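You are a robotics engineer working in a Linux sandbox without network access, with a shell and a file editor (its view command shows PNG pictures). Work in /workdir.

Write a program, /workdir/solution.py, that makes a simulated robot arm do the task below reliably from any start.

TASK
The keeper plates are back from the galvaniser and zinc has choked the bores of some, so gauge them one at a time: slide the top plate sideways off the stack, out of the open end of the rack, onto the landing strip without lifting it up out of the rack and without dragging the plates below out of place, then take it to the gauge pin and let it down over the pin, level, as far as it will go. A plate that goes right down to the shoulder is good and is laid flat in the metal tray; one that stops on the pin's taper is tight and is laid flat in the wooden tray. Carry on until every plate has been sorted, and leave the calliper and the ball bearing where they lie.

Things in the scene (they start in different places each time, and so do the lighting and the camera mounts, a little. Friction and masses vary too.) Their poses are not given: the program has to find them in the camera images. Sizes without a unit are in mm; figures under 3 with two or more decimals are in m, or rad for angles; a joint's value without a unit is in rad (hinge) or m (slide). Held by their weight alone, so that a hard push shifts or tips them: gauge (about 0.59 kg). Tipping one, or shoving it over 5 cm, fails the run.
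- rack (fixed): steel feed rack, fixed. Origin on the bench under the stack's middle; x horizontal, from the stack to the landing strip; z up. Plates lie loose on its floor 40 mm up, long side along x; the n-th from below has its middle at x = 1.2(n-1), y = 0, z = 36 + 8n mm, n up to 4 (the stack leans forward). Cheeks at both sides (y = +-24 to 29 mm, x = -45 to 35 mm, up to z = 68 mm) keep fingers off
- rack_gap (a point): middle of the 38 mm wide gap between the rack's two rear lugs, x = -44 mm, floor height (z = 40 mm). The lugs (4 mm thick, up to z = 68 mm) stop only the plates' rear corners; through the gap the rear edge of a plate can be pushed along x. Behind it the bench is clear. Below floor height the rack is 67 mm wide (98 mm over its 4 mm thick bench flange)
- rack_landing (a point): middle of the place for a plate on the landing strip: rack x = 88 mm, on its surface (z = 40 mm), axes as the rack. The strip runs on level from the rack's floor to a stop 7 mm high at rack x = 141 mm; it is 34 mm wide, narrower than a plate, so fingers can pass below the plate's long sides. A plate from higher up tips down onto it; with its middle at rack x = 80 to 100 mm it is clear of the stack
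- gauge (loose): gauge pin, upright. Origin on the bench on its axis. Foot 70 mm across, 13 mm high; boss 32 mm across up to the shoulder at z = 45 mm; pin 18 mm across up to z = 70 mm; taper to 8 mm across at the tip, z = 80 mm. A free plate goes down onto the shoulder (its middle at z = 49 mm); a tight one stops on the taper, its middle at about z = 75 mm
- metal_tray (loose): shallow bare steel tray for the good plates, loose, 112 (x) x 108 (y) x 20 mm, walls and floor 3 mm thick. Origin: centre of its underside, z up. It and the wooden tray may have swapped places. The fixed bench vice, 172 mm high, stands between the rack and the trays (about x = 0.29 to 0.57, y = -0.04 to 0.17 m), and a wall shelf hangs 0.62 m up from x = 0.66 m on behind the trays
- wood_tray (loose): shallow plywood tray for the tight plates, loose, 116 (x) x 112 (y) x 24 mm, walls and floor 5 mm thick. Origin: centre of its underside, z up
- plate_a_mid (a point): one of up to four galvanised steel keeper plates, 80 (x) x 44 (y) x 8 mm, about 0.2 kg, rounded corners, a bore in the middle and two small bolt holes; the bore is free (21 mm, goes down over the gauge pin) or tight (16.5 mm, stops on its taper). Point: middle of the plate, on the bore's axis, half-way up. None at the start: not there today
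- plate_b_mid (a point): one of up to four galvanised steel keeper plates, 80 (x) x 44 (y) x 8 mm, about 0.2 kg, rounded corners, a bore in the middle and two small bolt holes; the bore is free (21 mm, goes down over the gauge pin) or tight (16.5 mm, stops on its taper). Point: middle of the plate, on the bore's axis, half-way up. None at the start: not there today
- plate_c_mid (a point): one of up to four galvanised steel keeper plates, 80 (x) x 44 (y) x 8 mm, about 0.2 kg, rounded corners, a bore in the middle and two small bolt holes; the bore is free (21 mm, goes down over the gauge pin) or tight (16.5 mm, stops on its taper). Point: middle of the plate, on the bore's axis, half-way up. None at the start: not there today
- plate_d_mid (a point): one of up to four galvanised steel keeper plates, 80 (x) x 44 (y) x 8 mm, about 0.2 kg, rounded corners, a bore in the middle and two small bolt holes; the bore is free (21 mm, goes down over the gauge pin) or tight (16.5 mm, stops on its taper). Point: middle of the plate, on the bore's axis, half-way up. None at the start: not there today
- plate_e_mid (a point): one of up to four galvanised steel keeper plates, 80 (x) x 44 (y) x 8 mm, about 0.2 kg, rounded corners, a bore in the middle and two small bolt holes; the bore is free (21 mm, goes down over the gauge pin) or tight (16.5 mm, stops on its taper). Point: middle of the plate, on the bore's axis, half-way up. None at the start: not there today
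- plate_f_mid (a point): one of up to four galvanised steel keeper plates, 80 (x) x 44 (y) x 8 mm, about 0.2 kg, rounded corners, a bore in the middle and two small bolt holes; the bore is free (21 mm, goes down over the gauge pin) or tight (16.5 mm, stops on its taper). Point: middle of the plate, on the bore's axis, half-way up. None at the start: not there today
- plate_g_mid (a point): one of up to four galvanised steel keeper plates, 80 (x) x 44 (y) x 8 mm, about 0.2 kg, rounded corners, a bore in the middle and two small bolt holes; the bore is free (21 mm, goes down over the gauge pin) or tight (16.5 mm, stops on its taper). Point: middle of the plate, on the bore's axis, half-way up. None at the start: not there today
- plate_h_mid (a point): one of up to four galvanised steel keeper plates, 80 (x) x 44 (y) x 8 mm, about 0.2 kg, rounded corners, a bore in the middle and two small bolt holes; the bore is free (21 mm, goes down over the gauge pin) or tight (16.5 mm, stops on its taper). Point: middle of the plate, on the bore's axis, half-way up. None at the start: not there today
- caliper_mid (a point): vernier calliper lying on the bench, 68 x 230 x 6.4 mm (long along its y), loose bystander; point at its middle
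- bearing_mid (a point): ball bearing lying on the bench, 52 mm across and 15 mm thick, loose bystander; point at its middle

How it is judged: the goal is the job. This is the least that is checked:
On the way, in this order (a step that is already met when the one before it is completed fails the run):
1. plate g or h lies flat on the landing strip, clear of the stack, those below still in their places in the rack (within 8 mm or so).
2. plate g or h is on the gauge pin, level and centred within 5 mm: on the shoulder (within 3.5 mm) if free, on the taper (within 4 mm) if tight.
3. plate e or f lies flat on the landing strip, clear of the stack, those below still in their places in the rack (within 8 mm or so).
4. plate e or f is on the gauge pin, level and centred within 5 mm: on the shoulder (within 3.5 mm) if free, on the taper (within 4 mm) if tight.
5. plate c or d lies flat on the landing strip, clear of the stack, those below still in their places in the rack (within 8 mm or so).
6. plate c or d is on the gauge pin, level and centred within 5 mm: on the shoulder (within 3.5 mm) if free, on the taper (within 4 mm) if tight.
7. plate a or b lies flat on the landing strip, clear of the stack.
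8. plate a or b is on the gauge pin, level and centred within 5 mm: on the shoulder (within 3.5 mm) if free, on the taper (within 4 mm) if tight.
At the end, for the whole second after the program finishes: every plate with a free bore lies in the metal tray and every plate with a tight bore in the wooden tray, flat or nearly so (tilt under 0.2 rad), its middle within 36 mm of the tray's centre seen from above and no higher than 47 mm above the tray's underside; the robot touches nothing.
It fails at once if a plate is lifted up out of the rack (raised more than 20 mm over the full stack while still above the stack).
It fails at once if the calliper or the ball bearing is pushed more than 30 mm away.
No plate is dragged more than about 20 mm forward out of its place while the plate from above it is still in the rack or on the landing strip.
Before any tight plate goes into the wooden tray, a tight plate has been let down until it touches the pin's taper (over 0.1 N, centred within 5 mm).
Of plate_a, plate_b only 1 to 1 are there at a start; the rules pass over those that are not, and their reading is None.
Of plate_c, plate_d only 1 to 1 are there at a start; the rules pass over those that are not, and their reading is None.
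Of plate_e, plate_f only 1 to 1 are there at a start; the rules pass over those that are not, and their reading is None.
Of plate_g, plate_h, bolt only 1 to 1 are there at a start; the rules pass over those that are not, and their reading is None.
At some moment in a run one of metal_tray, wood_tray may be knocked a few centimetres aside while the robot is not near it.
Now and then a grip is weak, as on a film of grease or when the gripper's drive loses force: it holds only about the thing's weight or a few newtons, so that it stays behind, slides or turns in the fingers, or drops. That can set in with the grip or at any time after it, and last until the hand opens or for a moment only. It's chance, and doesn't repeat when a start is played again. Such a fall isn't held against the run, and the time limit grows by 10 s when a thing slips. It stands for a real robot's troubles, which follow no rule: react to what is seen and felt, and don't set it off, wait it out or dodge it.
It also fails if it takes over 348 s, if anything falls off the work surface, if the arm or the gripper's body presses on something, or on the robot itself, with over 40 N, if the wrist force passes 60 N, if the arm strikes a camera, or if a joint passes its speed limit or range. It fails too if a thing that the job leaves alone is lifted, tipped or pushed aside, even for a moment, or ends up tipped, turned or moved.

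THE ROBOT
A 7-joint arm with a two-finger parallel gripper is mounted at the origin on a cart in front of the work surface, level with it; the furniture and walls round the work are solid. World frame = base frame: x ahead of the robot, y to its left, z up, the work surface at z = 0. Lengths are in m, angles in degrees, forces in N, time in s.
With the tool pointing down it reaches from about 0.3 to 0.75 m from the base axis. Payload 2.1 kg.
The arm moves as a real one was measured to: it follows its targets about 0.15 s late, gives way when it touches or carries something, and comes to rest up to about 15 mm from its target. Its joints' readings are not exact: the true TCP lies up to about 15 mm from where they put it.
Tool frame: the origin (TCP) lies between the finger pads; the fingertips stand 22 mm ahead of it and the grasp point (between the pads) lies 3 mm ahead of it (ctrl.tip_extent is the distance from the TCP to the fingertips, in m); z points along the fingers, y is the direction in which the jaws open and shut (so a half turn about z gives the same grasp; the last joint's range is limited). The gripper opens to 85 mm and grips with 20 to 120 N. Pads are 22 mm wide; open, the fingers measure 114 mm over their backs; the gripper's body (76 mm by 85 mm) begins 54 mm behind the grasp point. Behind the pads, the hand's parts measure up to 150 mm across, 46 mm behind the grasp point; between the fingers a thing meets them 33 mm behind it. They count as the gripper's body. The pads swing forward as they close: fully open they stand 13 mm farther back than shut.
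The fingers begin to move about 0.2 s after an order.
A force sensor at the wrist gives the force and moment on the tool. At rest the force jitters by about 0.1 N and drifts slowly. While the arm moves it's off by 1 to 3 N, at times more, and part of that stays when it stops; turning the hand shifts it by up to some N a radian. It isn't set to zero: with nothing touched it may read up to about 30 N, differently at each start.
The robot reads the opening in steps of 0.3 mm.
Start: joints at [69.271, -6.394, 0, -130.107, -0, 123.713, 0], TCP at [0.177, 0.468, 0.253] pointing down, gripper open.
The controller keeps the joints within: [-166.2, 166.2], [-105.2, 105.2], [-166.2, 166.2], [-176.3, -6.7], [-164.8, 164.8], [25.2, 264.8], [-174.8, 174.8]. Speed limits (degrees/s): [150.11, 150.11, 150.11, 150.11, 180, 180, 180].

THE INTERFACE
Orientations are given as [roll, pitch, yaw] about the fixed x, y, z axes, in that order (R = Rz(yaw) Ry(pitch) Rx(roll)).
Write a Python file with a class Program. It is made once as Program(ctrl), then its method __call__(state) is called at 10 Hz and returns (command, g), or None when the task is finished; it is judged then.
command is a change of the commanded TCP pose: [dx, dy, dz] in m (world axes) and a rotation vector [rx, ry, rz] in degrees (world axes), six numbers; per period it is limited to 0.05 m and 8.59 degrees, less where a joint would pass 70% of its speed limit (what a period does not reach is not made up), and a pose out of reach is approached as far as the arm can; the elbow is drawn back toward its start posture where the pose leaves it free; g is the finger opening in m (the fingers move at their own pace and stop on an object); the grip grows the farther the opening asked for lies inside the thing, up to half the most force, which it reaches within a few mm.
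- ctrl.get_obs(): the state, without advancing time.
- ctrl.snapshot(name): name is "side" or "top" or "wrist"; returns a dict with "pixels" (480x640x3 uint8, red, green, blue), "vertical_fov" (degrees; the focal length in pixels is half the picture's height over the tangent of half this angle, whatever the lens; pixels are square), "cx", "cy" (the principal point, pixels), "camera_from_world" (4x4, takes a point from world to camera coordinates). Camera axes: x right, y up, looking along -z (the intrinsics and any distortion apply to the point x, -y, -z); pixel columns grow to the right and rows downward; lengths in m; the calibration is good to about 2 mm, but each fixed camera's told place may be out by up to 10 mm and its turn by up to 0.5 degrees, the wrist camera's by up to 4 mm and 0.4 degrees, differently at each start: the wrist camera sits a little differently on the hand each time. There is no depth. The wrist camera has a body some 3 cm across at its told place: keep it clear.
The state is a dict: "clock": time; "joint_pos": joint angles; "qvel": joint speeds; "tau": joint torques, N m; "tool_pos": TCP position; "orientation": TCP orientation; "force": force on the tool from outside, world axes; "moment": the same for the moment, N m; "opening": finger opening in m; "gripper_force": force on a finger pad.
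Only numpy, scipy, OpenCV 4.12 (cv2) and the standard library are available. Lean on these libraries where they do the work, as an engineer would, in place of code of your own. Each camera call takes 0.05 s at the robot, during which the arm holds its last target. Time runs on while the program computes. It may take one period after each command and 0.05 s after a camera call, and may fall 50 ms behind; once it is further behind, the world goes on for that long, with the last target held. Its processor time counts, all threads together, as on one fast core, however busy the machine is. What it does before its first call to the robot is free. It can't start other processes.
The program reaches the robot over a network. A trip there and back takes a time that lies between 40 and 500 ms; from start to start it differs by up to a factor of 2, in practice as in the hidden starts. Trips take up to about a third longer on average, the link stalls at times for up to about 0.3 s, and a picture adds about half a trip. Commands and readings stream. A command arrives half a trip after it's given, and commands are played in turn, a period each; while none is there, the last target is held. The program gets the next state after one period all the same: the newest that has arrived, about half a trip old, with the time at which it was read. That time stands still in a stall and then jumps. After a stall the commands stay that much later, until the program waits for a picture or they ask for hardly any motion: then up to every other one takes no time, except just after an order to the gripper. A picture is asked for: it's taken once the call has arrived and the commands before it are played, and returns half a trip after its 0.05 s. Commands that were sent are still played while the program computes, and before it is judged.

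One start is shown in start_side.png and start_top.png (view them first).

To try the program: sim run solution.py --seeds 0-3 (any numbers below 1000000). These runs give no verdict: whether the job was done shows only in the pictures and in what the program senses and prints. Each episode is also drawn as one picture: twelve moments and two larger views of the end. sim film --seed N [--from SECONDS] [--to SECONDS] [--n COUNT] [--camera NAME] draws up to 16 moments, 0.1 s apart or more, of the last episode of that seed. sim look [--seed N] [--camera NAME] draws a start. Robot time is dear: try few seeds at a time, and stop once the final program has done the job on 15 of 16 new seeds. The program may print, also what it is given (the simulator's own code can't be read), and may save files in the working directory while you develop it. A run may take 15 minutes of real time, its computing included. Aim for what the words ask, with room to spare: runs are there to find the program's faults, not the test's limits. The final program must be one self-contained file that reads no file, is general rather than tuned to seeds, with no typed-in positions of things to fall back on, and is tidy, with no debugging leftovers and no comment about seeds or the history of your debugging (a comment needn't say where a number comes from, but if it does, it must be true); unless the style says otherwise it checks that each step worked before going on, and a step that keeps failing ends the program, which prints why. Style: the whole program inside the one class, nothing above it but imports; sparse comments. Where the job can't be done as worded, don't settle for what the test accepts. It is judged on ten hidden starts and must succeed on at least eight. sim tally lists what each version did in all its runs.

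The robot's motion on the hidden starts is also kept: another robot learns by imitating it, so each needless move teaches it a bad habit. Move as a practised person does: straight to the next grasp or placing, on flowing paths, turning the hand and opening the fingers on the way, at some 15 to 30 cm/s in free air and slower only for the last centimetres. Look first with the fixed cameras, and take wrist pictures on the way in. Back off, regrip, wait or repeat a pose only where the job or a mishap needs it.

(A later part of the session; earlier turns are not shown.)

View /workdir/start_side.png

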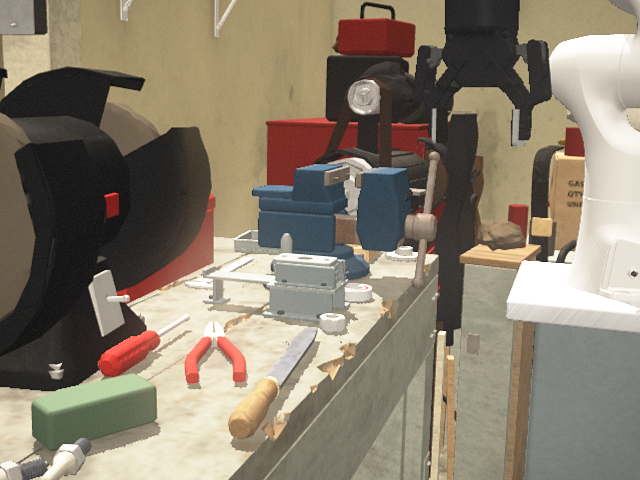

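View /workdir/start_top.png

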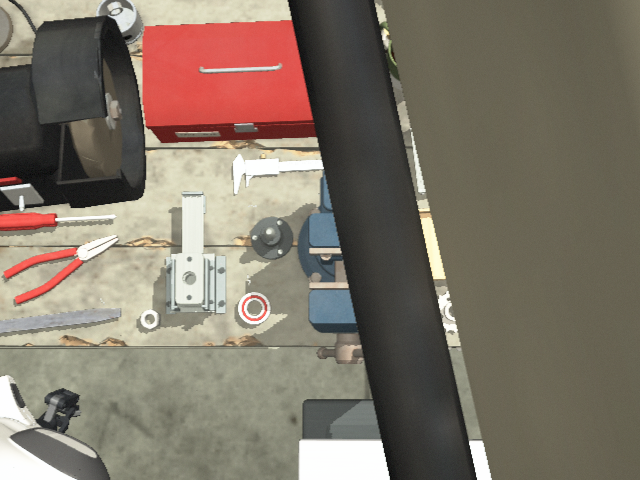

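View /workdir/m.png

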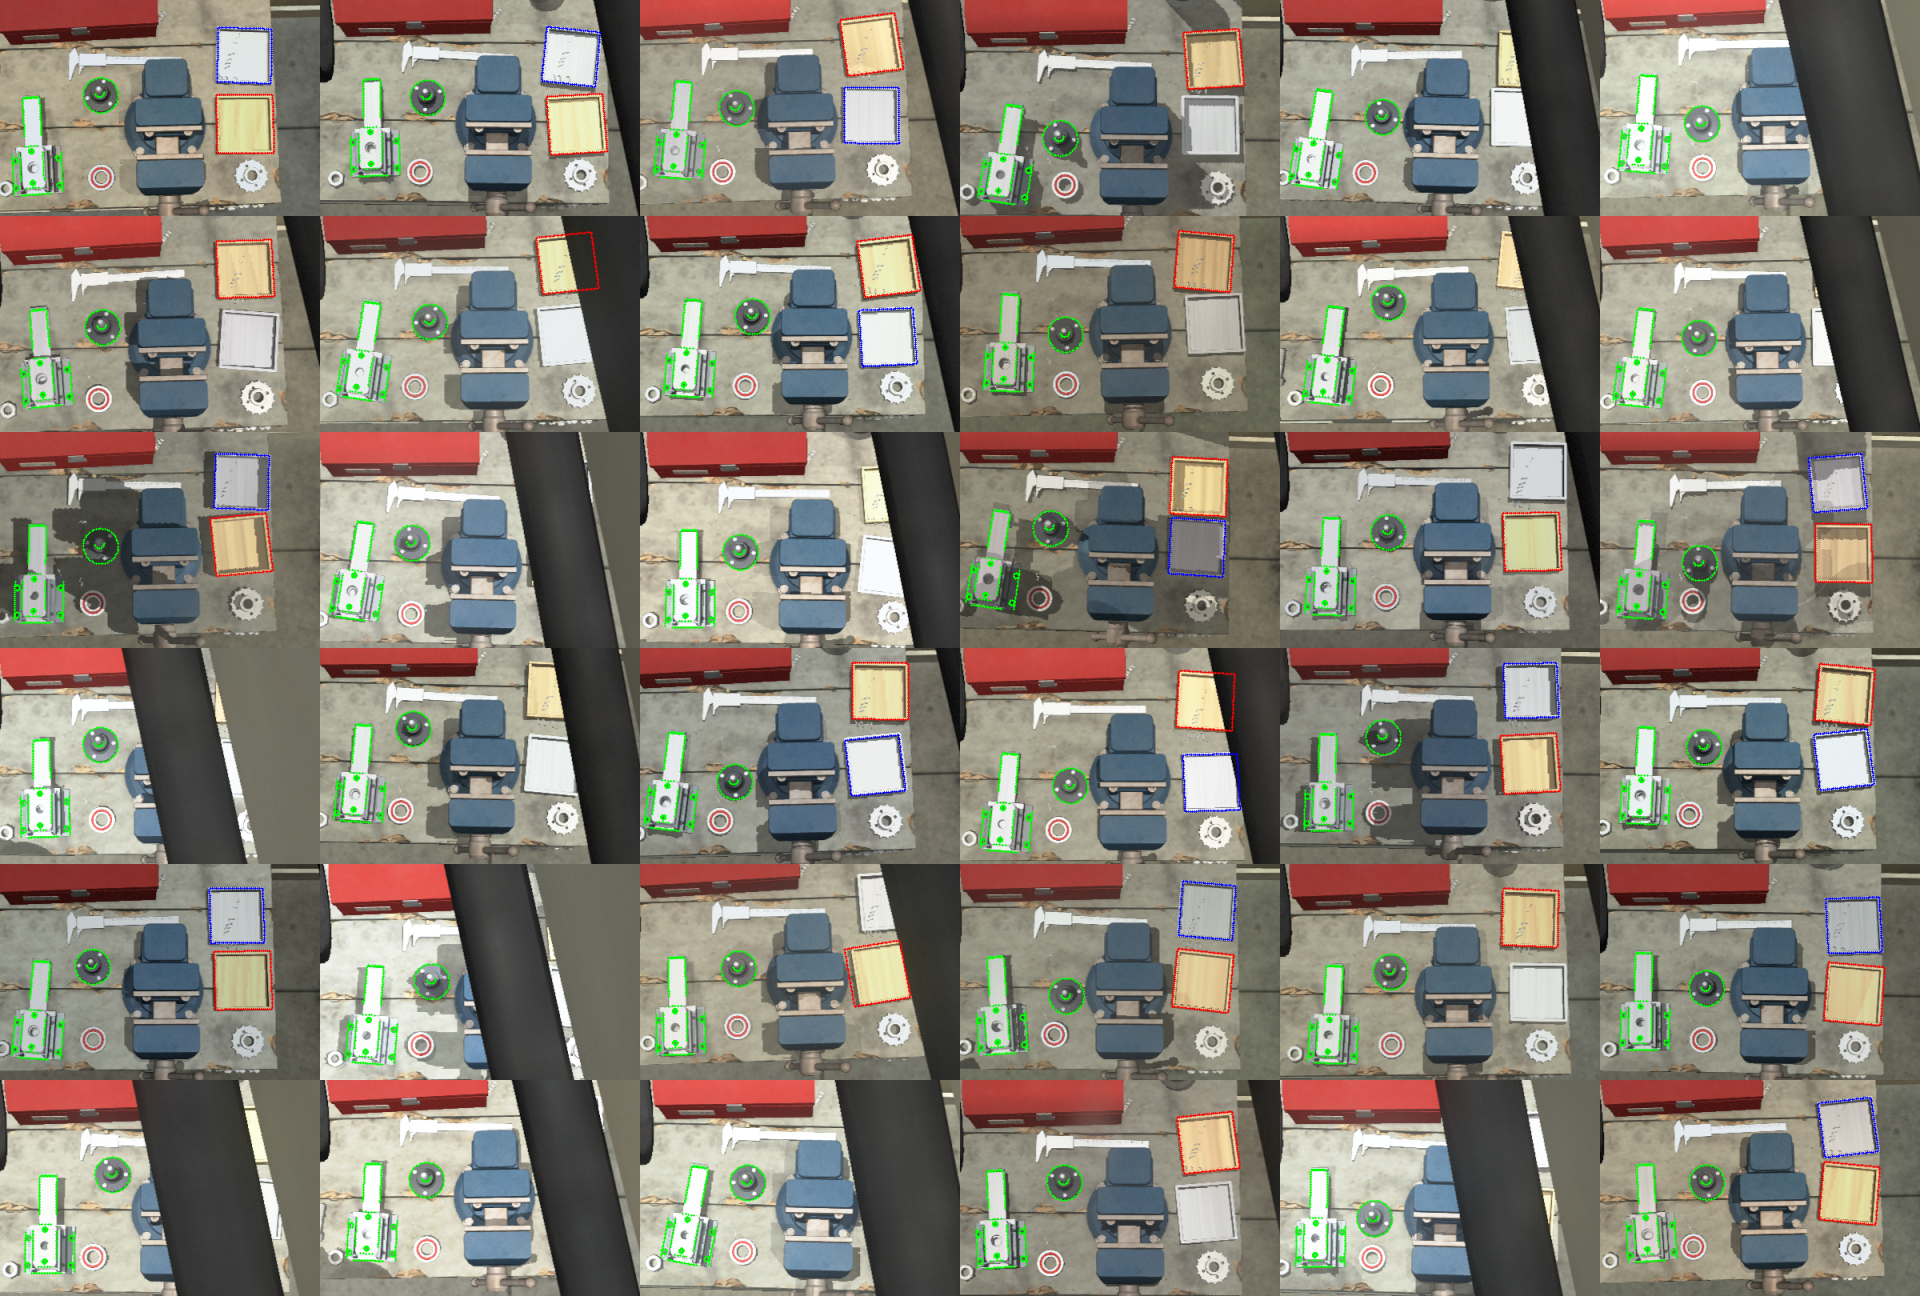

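```bash
cd /workdir; sed -i 's/hits\[found\] = abs(errors(x)) < 1$/hits[found] = abs(errors(x)) < np.where(outline[found, 7] == self.BRIGHTNESS, 1, 1.6)/' solution.py
cat > devtail.py <<'E'

Base=Program
import pickle,time,traceback
class Program(Base):
    def __init__(s,ctrl):
        np.set_printoptions(precision=1,suppress=True,linewidth=200)
        s.L=[];s.P=[];s.goal=None;s.real=ctrl
        class C:
            def snapshot(_,n):
                p=ctrl.snapshot(n);s.P.append(dict(name=n,shot=p,st=ctrl.get_obs(),k=len(s.L),fits=[],calib=s.calib.copy()));return p
            get_obs=staticmethod(ctrl.get_obs)
        super().__init__(C())
    def __call__(s,st):
        try: r=super().__call__(st)
        except Exception: print(traceback.format_exc()[-700:]);r=None
        if r is None:
            try:
                for n in ('top','wrist'): s.ctrl.snapshot(n)
            except Exception: pass
            s.dump()
        else:
            s.L.append((st,s.goal,s.measured(),s.opening,r[0],s.target.copy()))
            if len(s.L)%100==0 and CRASH: s.dump()
        return r
    def dump(s):
        key=abs(int(s.P[0]['shot']['camera_from_world'][0,3]*1e6))
        pickle.dump((s.L,s.P),open('/workdir/log/r_%d.pkl'%key,'wb'))
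    def step(s,goal):
        s.goal=np.array(goal);return super().step(goal)
    def fit(s,view,outline,place,guess,info,reaches=(6,3,2)):
        f=super().fit(view,outline,place,guess,info,reaches)
        s.P[-1]['fits'].append((s.project(view,place(f.x),outline[:,:3]),f.hits,f.x));return f
    def say(s,*a): print('%5.1f'%s.state['clock'],*a)
    def survey(s):
        n=yield from super().survey()
        s.say('key',abs(int(s.P[0]['shot']['camera_from_world'][0,3]*1e6)),'n',n,'calib',s.calib*1e3,[int(f[1].sum()) for f in s.P[-1]['fits']],list(s.trays))
        if TOUCH:
            for x,zz in ((-.022,.04+.008*n),(.1,.04)):
                p=s.beside(s.rack(),x,z=zz+.022)
                yield from s.move((s.beside(p,z=.125),.1,0.),(s.beside(p,z=p[2]+.008),.05))
                yield from s.lower(p[2]-.012,.008)
                s.say('touch',(s.measured()[2]-p[2])*1e3)
                yield from s.move((s.beside(p,z=.125),.08))
        return n
    def slide_off(s,count,top):
        k=len(s.L);r=yield from super().slide_off(count,top)
        Ri=np.linalg.inv(s.matrix(s.rack()));m=np.array([(Ri@[*l[2][:3],1])[:3]*1e3 for l in s.L[k:]]);h=35.8+8*count+22
        i0=m[:,0].argmin();m=m[i0:];m=m[(m[:,0]>-47)&(m[:,0]<28)]
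        f=lambda p:None if p is None else s.pose(Ri@s.matrix(p))*[1e3,1e3,1e3,57.3,57.3,57.3]
        s.say('push y %.1f..%.1f z %.1f..%.1f'%(m[:,1].min(),m[:,1].max(),m[:,2].min()-h,m[:,2].max()-h) if len(m) else '','plate',f(r[0]),'top',f(r[1]) if count>1 else '')
        return r
    def lower(s,*a,**k):
        p0=s.planned();r=yield from super().lower(*a,**k)
        s.say('lower',r,'z %.1f'%((s.measured()[2]+(s.held[2] if hasattr(s,'held') and s.held is not None else 0))*1e3),'dxy',(s.measured()-p0)[:2]*1e3,'held',getattr(s,'held',None) is not None and s.held*[1e3,1e3,1e3,57.3,57.3,57.3],'F',s.state['force']-s.L[-12][0]['force'])
        return r
E
cat > mk.sh <<'E'
(echo "TOUCH=${1:-0};CRASH=${2:-0}"; cat solution.py devtail.py) > dev.py
E
cat > show.py <<'E'
import pickle,sys,cv2,numpy as np
L,P=pickle.load(open('log/r_%s.pkl'%sys.argv[1],'rb'))
idx=[int(a) for a in sys.argv[2:]] or range(len(P));out=[]
for i in idx:
    p=P[i];im=p['shot']['pixels'][...,::-1].copy()
    for uv,h,x in p['fits']:
        for u,k in zip(uv,h): cv2.circle(im,tuple(np.clip(np.round(u),-999,999).astype(int).tolist()),1,(0,255,0) if k else (0,0,255),-1)
    cv2.putText(im,'%d t=%.1f '%(i,p['st']['clock'])+' '.join('%.2f'%f[1].mean() for f in p['fits']),(5,20),0,.7,(0,255,255),2);out.append(im)
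c=4 if len(out)>6 else min(3,len(out))
while len(out)%c: out.append(out[0]*0)
m=np.vstack([np.hstack(out[i:i+c]) for i in range(0,len(out),c)])
cv2.imwrite('m.png',cv2.resize(m,None,fx=.7,fy=.7,interpolation=cv2.INTER_AREA) if c==4 else m)
E
sh mk.sh 1 1; sim run dev.py --seeds 0
```

```text
seed 0: ran (95.86 s, 1.12 s of it while the program computed)
  peaks (forces smoothed over 0.04 s; joint_speed as a share of its limit): {'wrist_N': 14.37, 'joint_speed': 0.43}
  printed:
      3.1 key 142619 n 4 calib [  -0.1    4.8    0.2   -4.    24.8   -0.7   -0.1    2.1   -2.    -0.9   -4.6    0.5   -2.5  389.4  319.3 -139.7] [150, 201] ['metal', 'wood']
      6.2 lower True z 93.2 dxy [-1.1  1. ] held False F [-0.9 -0.7  4. ]
      6.2 touch -0.8251055177037336
     11.9 lower True z 61.4 dxy [0.  0.4] held False F [-1.3 -0.7  3.6]
     11.9 touch -0.6118327572420812
     18.5 push y -0.9..-0.0 z 1.4..3.1 plate [84.5  0.1 43.6 -0.1 -0.1  0.3] top [ 3.   0.3 58.9 -0.1  0.1  0.1]
     26.0 lower True z 47.9 dxy [-0.1  0.9] held [ -1.8  -0.1 -17.   -0.1  -0.5  -0.1] F [-1.6 -1.1  8.6]
    gauge True 0.047908048330190536
     32.1 lower True z 6.4 dxy [ 1.1 -0.6] held [ -1.9  -0.  -16.8  -0.   -0.3  -0.2] F [-1.  -0.2  8.1]
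    tray True -0.0006147927660847445
    Plate 4 laid in the metal tray
     40.2 push y -1.3..-0.2 z 1.3..3.6 plate [83.3 -0.6 43.2 -0.1 -0.1  0. ] top [ 1.5  0.1 50.5 -0.1  0.1 -0.3]
     46.1 lower True z 73.3 dxy [-0.7  0.7] held [ -0.7  -0.1 -17.2  -0.   -0.5   0.1] F [-2.8 -1.3  8.8]
    gauge True 0.07325861599520435
     51.7 lower True z 7.9 dxy [ 1.5 -0.8] held [ -0.7  -0.1 -17.2  -0.1  -0.5   0. ] F [-3.   0.  12.8]
    tray True -0.0010716967366771746
    Plate 3 laid in the wood tray
     59.5 push y -1.1..-0.2 z 1.3..2.9 plate [82.1 -0.8 43.6 -0.1 -0.1  0.3] top [ 0.   0.  42.9 -0.   0.1  0.1]
     66.5 lower True z 48.2 dxy [0.3 1.2] held [ -0.8  -0.1 -17.1  -0.2  -0.3   0.1] F [-1.5 -0.2  7. ]
    gauge True 0.04820016146310675
     72.3 lower True z 14.3 dxy [ 1.4 -0.5] held [ -1.   -0.1 -17.   -0.2  -0.1   0.1] F [-2.  -0.1 11.1]
    tray True -0.0006883714999160982
    Plate 2 laid in the metal tray
     80.8 push y -1.6..-0.2 z 0.9..1.2 plate [87.2 -1.2 43.5 -0.1 -0.1  0.2] top 
     86.6 lower True z 73.0 dxy [-0.7  0.6] held [ -0.6  -0.1 -17.   -0.1  -0.6   0. ] F [-1.8 -0.9 10.4]
    gauge True 0.07304329806949798
     92.0 lower True z 15.7 dxy [ 1.9 -0.7] held [ -0.6  -0.  -17.1  -0.1  -0.6  -0.1] F [-3.3  0.3 12.3]
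    tray True -0.001312477739726793
    Plate 1 laid in the wood tray
seed 0 drawn, picture: /workdir/pics/film_6_0.png
1 run
```

```bash
cd /workdir; python3 show.py 142619 1 2 3 4 5 6 7 8 11 12 14 16
```

View /workdir/m.png

View /workdir/pics/film_6_0.png

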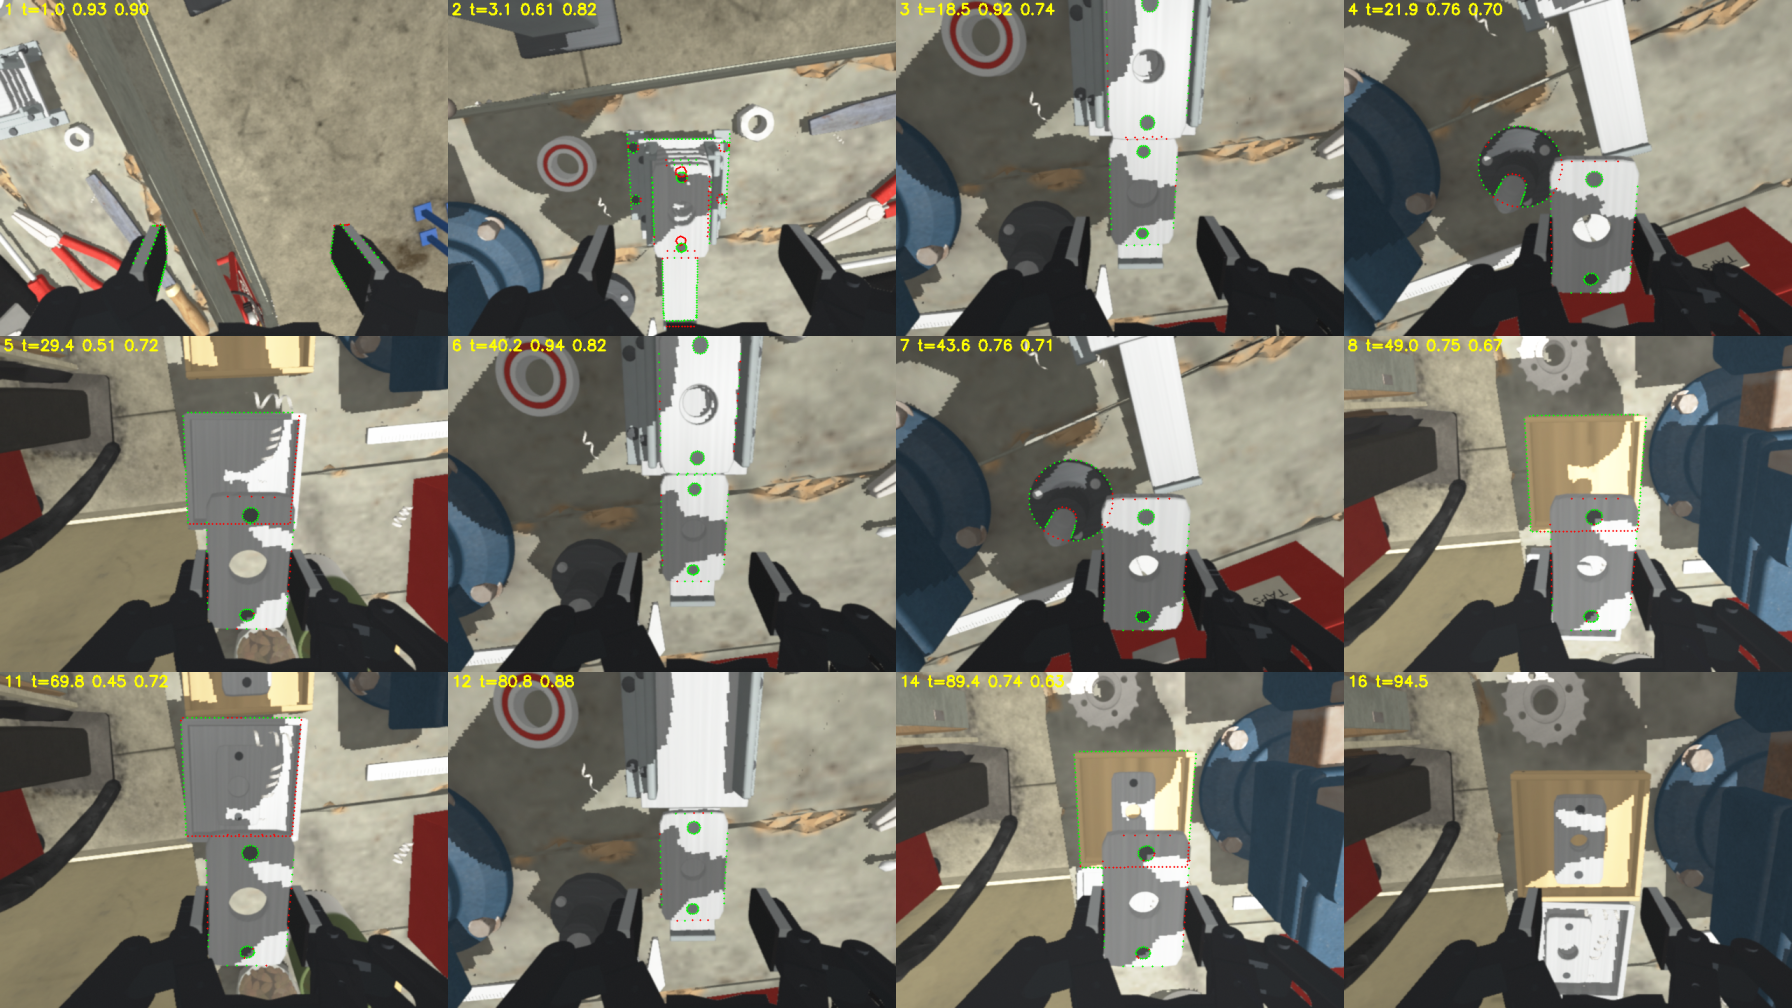

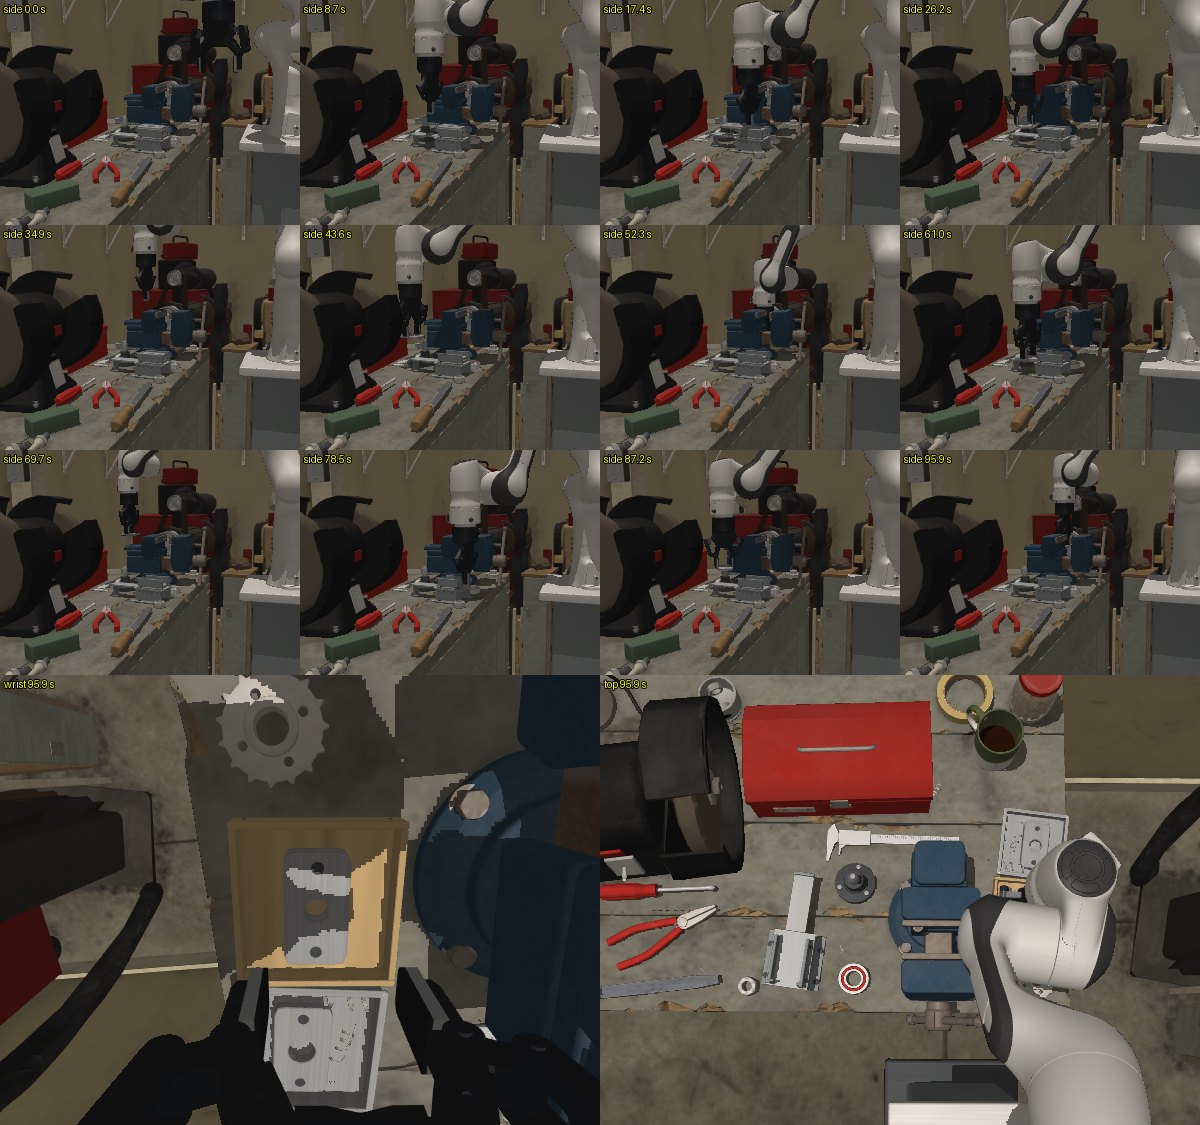

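```bash
cd /workdir; cat > trk.py <<'E'
import pickle,sys,numpy as np
np.set_printoptions(precision=1,suppress=True,linewidth=200)
L,P=pickle.load(open('log/r_%s.pkl'%sys.argv[1],'rb'));a,b=float(sys.argv[2]),float(sys.argv[3]);lag=int(sys.argv[4]) if len(sys.argv)>4 else 4;st=int(sys.argv[5]) if len(sys.argv)>5 else 1
for i,l in enumerate(L):
    if a<=l[0]['clock']<=b and i%st==0: print('%.1f'%l[0]['clock'],L[i-lag][1][:3]*1e3,(l[2]-L[i-lag][1])*[1e3,1e3,1e3,57.3,57.3,57.3],l[0]['force'],'%.0f %.1f %.0f'%(l[3]*1e3,l[0]['opening']*1e3,l[0]['gripper_force']))
E
python3 trk.py 142619 35.5 42.5
python3 -c "
import pickle,cv2,numpy as np
L,P=pickle.load(open('log/r_142619.pkl','rb'));o=[]
for i in (5,11):
    a=P[i]['shot']['pixels'][...,::-1];f=a.astype('f');y=(f[...,2]+f[...,1])/2;c=np.clip(128+1000*((y-f[...,0])/(y+f[...,0]+10)-.05),0,255).astype('uint8')
    for im in (a,cv2.cvtColor(c,cv2.COLOR_GRAY2BGR)):
        im=cv2.resize(im[40:300,230:470],None,fx=2,fy=2)
        for u in P[i]['fits'][0][0]: cv2.circle(im,tuple(((u-[230,40])*2).astype(int).tolist()),1,(0,0,255),-1)
        o.append(im)
cv2.imwrite('m.png',np.hstack(o))"
```

View /workdir/m.png

```text
35.6 [370.6 164.  222. ] [ 28.4 -34.    0.9  -0.   -0.2  -0.2] [ 5.1  2.  -8. ] 0 0.0 0
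35.7 [353.7 182.3 221.9] [ 32.7 -38.8   0.9  -0.   -0.3  -0.2] [ 4.2  2.9 -7.7] 0 0.0 0
35.8 [338.4 200.7 220.5] [ 27.  -34.6   2.5  -0.1  -0.3  -0.2] [ 5.   3.9 -8.4] 0 0.0 0
35.9 [328.2 219.1 214.7] [ 22.7 -36.1   8.2  -0.   -0.5  -0.3] [ 4.1  2.6 -7.4] 0 0.0 0
36.0 [324.8 237.6 203.3] [ 10.3 -34.7  18.3  -0.   -0.5  -0.2] [ 3.7  1.9 -7.5] 0 0.0 0
36.1 [326.1 256.1 187.9] [  1.1 -37.4  30.4   0.   -0.7  -0.2] [ 3.7  3.6 -6.1] 0 0.0 0
36.2 [328.6 274.7 171.4] [ -6.3 -33.7  35.3   0.2  -1.   -0. ] [ 2.1  2.3 -7.8] 0 0.0 0
36.3 [331.2 293.1 155. ] [ -8.3 -33.6  37.9   0.4  -0.9   0.1] [ 3.3  2.1 -7.8] 0 0.0 0
36.4 [333.5 309.6 140.3] [ -6.5 -29.   33.    0.3  -0.7   0.3] [ 3.2  3.5 -8.4] 0 0.0 0
36.5 [335.1 320.9 130.3] [ -4.5 -23.2  25.7   0.2  -0.3   0.3] [ 5.1  2.9 -8.3] 0 0.0 0
36.6 [335.8 325.8 125.9] [ -2.5 -14.4  15.6   0.2   0.    0.3] [ 4.4  4.3 -8.4] 0 0.0 0
36.7 [336.  326.8 125. ] [-0.4 -2.8  1.9  0.1  0.5  0.2] [ 5.1  3.6 -9.5] 0 0.0 0
36.8 [336.  326.8 125. ] [ 0.8  2.3 -5.   0.   0.7  0.2] [ 4.3  3.9 -8.9] 0 0.0 0
36.9 [336.  326.8 124.7] [ 1.5  2.6 -4.9  0.   0.7  0.1] [ 4.1  3.1 -8. ] 0 0.0 0
37.0 [336.  326.8 122. ] [ 2.5  2.2 -1.4  0.1  0.5  0. ] [ 4.5  3.  -7.8] 0 0.0 0
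37.1 [336.  326.8 114.9] [2.7 2.1 5.9 0.1 0.5 0. ] [ 4.4  2.7 -8.4] 0 0.0 0
37.2 [336.  326.8 104.6] [ 1.4  1.9 14.8 -0.   0.3  0.2] [ 4.6  2.8 -7.4] 0 0.0 0
37.3 [336.  326.8  95.1] [ 0.   1.  20.  -0.   0.   0.2] [ 4.3  2.7 -7.8] 0 0.0 0
37.4 [336.  326.8  88.4] [-0.9  0.1 19.8 -0.  -0.1  0.2] [ 4.3  3.5 -6.6] 0 0.0 0
37.5 [336.  326.8  84.2] [-1.4 -0.8 11.1 -0.  -0.   0.2] [ 3.8  2.1 -8.6] 0 0.0 0
37.6 [336.  326.8  82.2] [-1.3 -1.   4.4  0.   0.1  0.2] [ 4.4  2.9 -8.9] 0 0.0 0
37.7 [336.  326.8  81.8] [-1.3 -1.   0.   0.   0.2  0.2] [ 4.1  2.6 -8.4] 0 0.0 0
37.8 [336.1 326.8  81.8] [-1.3 -1.  -2.4  0.   0.2  0.2] [ 4.1  2.9 -8.1] 0 0.0 0
37.9 [337.1 326.6  81.8] [-1.8 -1.3 -2.5  0.   0.2  0.1] [ 4.   3.  -7.9] 0 0.0 0
38.0 [339.5 326.3  81.8] [-2.8 -1.4 -2.1  0.1  0.1 -0. ] [ 4.2  2.7 -8.3] 0 0.0 0
38.1 [342.9 325.8  81.8] [-3.1 -0.  -0.3  0.2 -0.1 -0.2] [ 4.2  2.9 -7.5] 0 0.0 0
38.2 [346.5 325.3  81.8] [-4.4  0.4  1.   0.1 -0.  -0.2] [ 3.8  2.9 -7.4] 0 0.0 0
38.3 [350.9 324.7  81.8] [-6.1  0.6  1.4 -0.   0.  -0.2] [ 3.3  3.5 -8.4] 0 0.0 0
38.4 [356.9 323.8  81.8] [-8.2  0.8  1.3 -0.   0.1 -0.2] [ 3.3  2.7 -6.9] 0 0.0 1
38.5 [363.7 322.9  81.8] [-10.3   1.2   1.4  -0.    0.1  -0.2] [ 3.3  3.2 -7.3] 0 0.0 0
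38.6 [370.6 321.9  81.8] [-12.3   1.4   1.4  -0.    0.1  -0.2] [ 3.1  3.2 -7.5] 0 0.0 0
38.7 [377.5 320.9  81.8] [-11.7   1.2   1.4  -0.    0.1  -0.2] [ 4.   3.1 -7.8] 0 0.0 0
38.8 [384.5 320.   81.8] [-11.1   0.9   1.4  -0.    0.1  -0.3] [ 4.3  3.  -7.2] 0 0.0 0
38.9 [391.4 319.   81.8] [-10.1   0.6   1.4   0.    0.1  -0.3] [ 3.3  2.7 -6.9] 0 0.0 1
39.0 [398.3 318.   81.8] [-10.    0.4   1.4   0.    0.1  -0.3] [ 3.3  3.6 -7. ] 0 0.0 1
39.1 [405.3 317.   81.8] [-11.1   0.4   1.4   0.    0.1  -0.4] [ 3.1  3.9 -7. ] 0 0.0 1
39.2 [412.2 316.1  81.8] [-10.2   0.2   1.9   0.1   0.1  -0.4] [ 2.2  3.5 -5.8] 64 -0.0 1
39.3 [419.1 315.1  82. ] [-10.7   0.4   2.7   0.1   0.   -0.4] [ 3.4  3.1 -5.2] 64 -0.0 1
39.4 [425.4 314.2  84.1] [-9.4  0.   1.3  0.1 -0.  -0.4] [ 4.   3.1 -7.4] 64 0.0 0
39.5 [430.9 313.4  90.3] [-10.   -0.6  -6.3   0.    0.1  -0.4] [ 3.1  3.5 -7.7] 64 0.0 0
39.6 [437.6 312.5  97.5] [ -8.8  -0.9 -12.8  -0.    0.1  -0.4] [ 4.2  3.1 -8.8] 64 0.0 0
39.7 [447.3 311.1 101.5] [-13.5   0.1 -12.5  -0.    0.1  -0.4] [ 4.1  3.  -8.1] 64 0.0 0
39.8 [458.7 309.5 103.2] [17.1 -5.1  1.2  0.   0.  -0.4] [ 3.3  2.6 -8.1] 64 5.8 0
40.4 [467.8 308.2 104.4] [ 8.2 -3.6 -0.5 -0.   0.  -0.4] [ 4.   3.3 -7.9] 64 64.1 0
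40.5 [471.9 307.7 104.9] [ 4.1 -3.  -1.  -0.   0.  -0.4] [ 4.   3.2 -7.9] 64 64.1 0
40.6 [472.6 307.6 105. ] [ 3.4 -2.9 -1.1 -0.   0.  -0.4] [ 4.   3.1 -7.8] 64 64.1 0
40.7 [472.6 307.6 104.6] [ 3.3 -2.7 -0.7 -0.   0.  -0.4] [ 4.1  2.8 -7.6] 64 64.1 0
40.8 [472.5 307.5 101.1] [ 2.9 -2.1  2.3 -0.   0.1 -0.3] [ 4.2  2.9 -7.6] 64 64.1 0
40.9 [472.3 307.3  92.6] [ 1.6 -0.6  7.3  0.   0.  -0.2] [ 4.4  3.  -7. ] 64 64.1 0
41.0 [472.1 307.2  81.9] [-0.6  0.5  6.8  0.1  0.1  0. ] [ 4.1  3.7 -7.7] 64 64.1 0
41.1 [471.9 307.1  73.4] [-1.3  0.4  3.1  0.1  0.1  0.1] [ 3.5  3.4 -8.1] 64 64.1 0
41.2 [471.9 307.   67.5] [-1.2  0.1  0.3  0.1  0.1  0. ] [ 4.1  3.  -8.3] 64 64.1 0
41.3 [471.9 307.   63.1] [-1.  -0.1 -1.1  0.1  0.1 -0. ] [ 4.5  3.1 -8.5] 32 64.1 0
41.4 [471.9 307.   60.6] [-0.3  0.2 -1.   0.1  0.1 -0. ] [ 4.4  3.2 -8.6] 32 64.1 0
41.5 [471.9 307.   60. ] [ 0.1  0.5 -0.5  0.1  0.1 -0. ] [ 4.1  3.3 -8.3] 32 64.1 0
41.6 [471.9 307.   59.9] [ 0.6  0.6 -0.3  0.1  0.  -0. ] [ 4.1  3.3 -8.1] 32 64.1 0
41.7 [471.9 307.   59.9] [ 0.7  0.4 -0.3  0.1  0.  -0. ] [ 4.   3.1 -8.3] 32 62.7 0
41.8 [471.9 307.   59.9] [ 0.8  0.2 -0.3  0.1  0.  -0. ] [ 4.   3.  -8.1] 32 47.1 0
41.9 [471.9 307.   59.9] [ 1.8  0.9  0.9  0.2 -0.1 -0. ] [ 4.6  3.1 -9.1] 32 42.0 63
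42.0 [471.9 307.   59.9] [ 1.7  0.7  0.1  0.2 -0.  -0. ] [ 4.4  3.2 -7. ] 32 42.0 63
42.1 [471.9 307.   59.9] [ 1.7  0.7  0.2  0.2 -0.  -0. ] [ 3.9  3.2 -7.3] 32 42.0 63
42.2 [471.9 307.   59.9] [ 1.7  0.7  0.2  0.2 -0.  -0. ] [ 3.6  3.1 -7.4] 32 42.0 63
42.3 [471.9 307.   60. ] [ 1.9  0.6  0.2  0.2 -0.1 -0. ] [ 4.1  3.  -9.6] 32 42.0 63
42.4 [472.3 307.   60.8] [ 2.2 -0.  -0.5  0.2 -0.1 -0.1] [  3.9   3.  -10.3] 32 42.0 63
```

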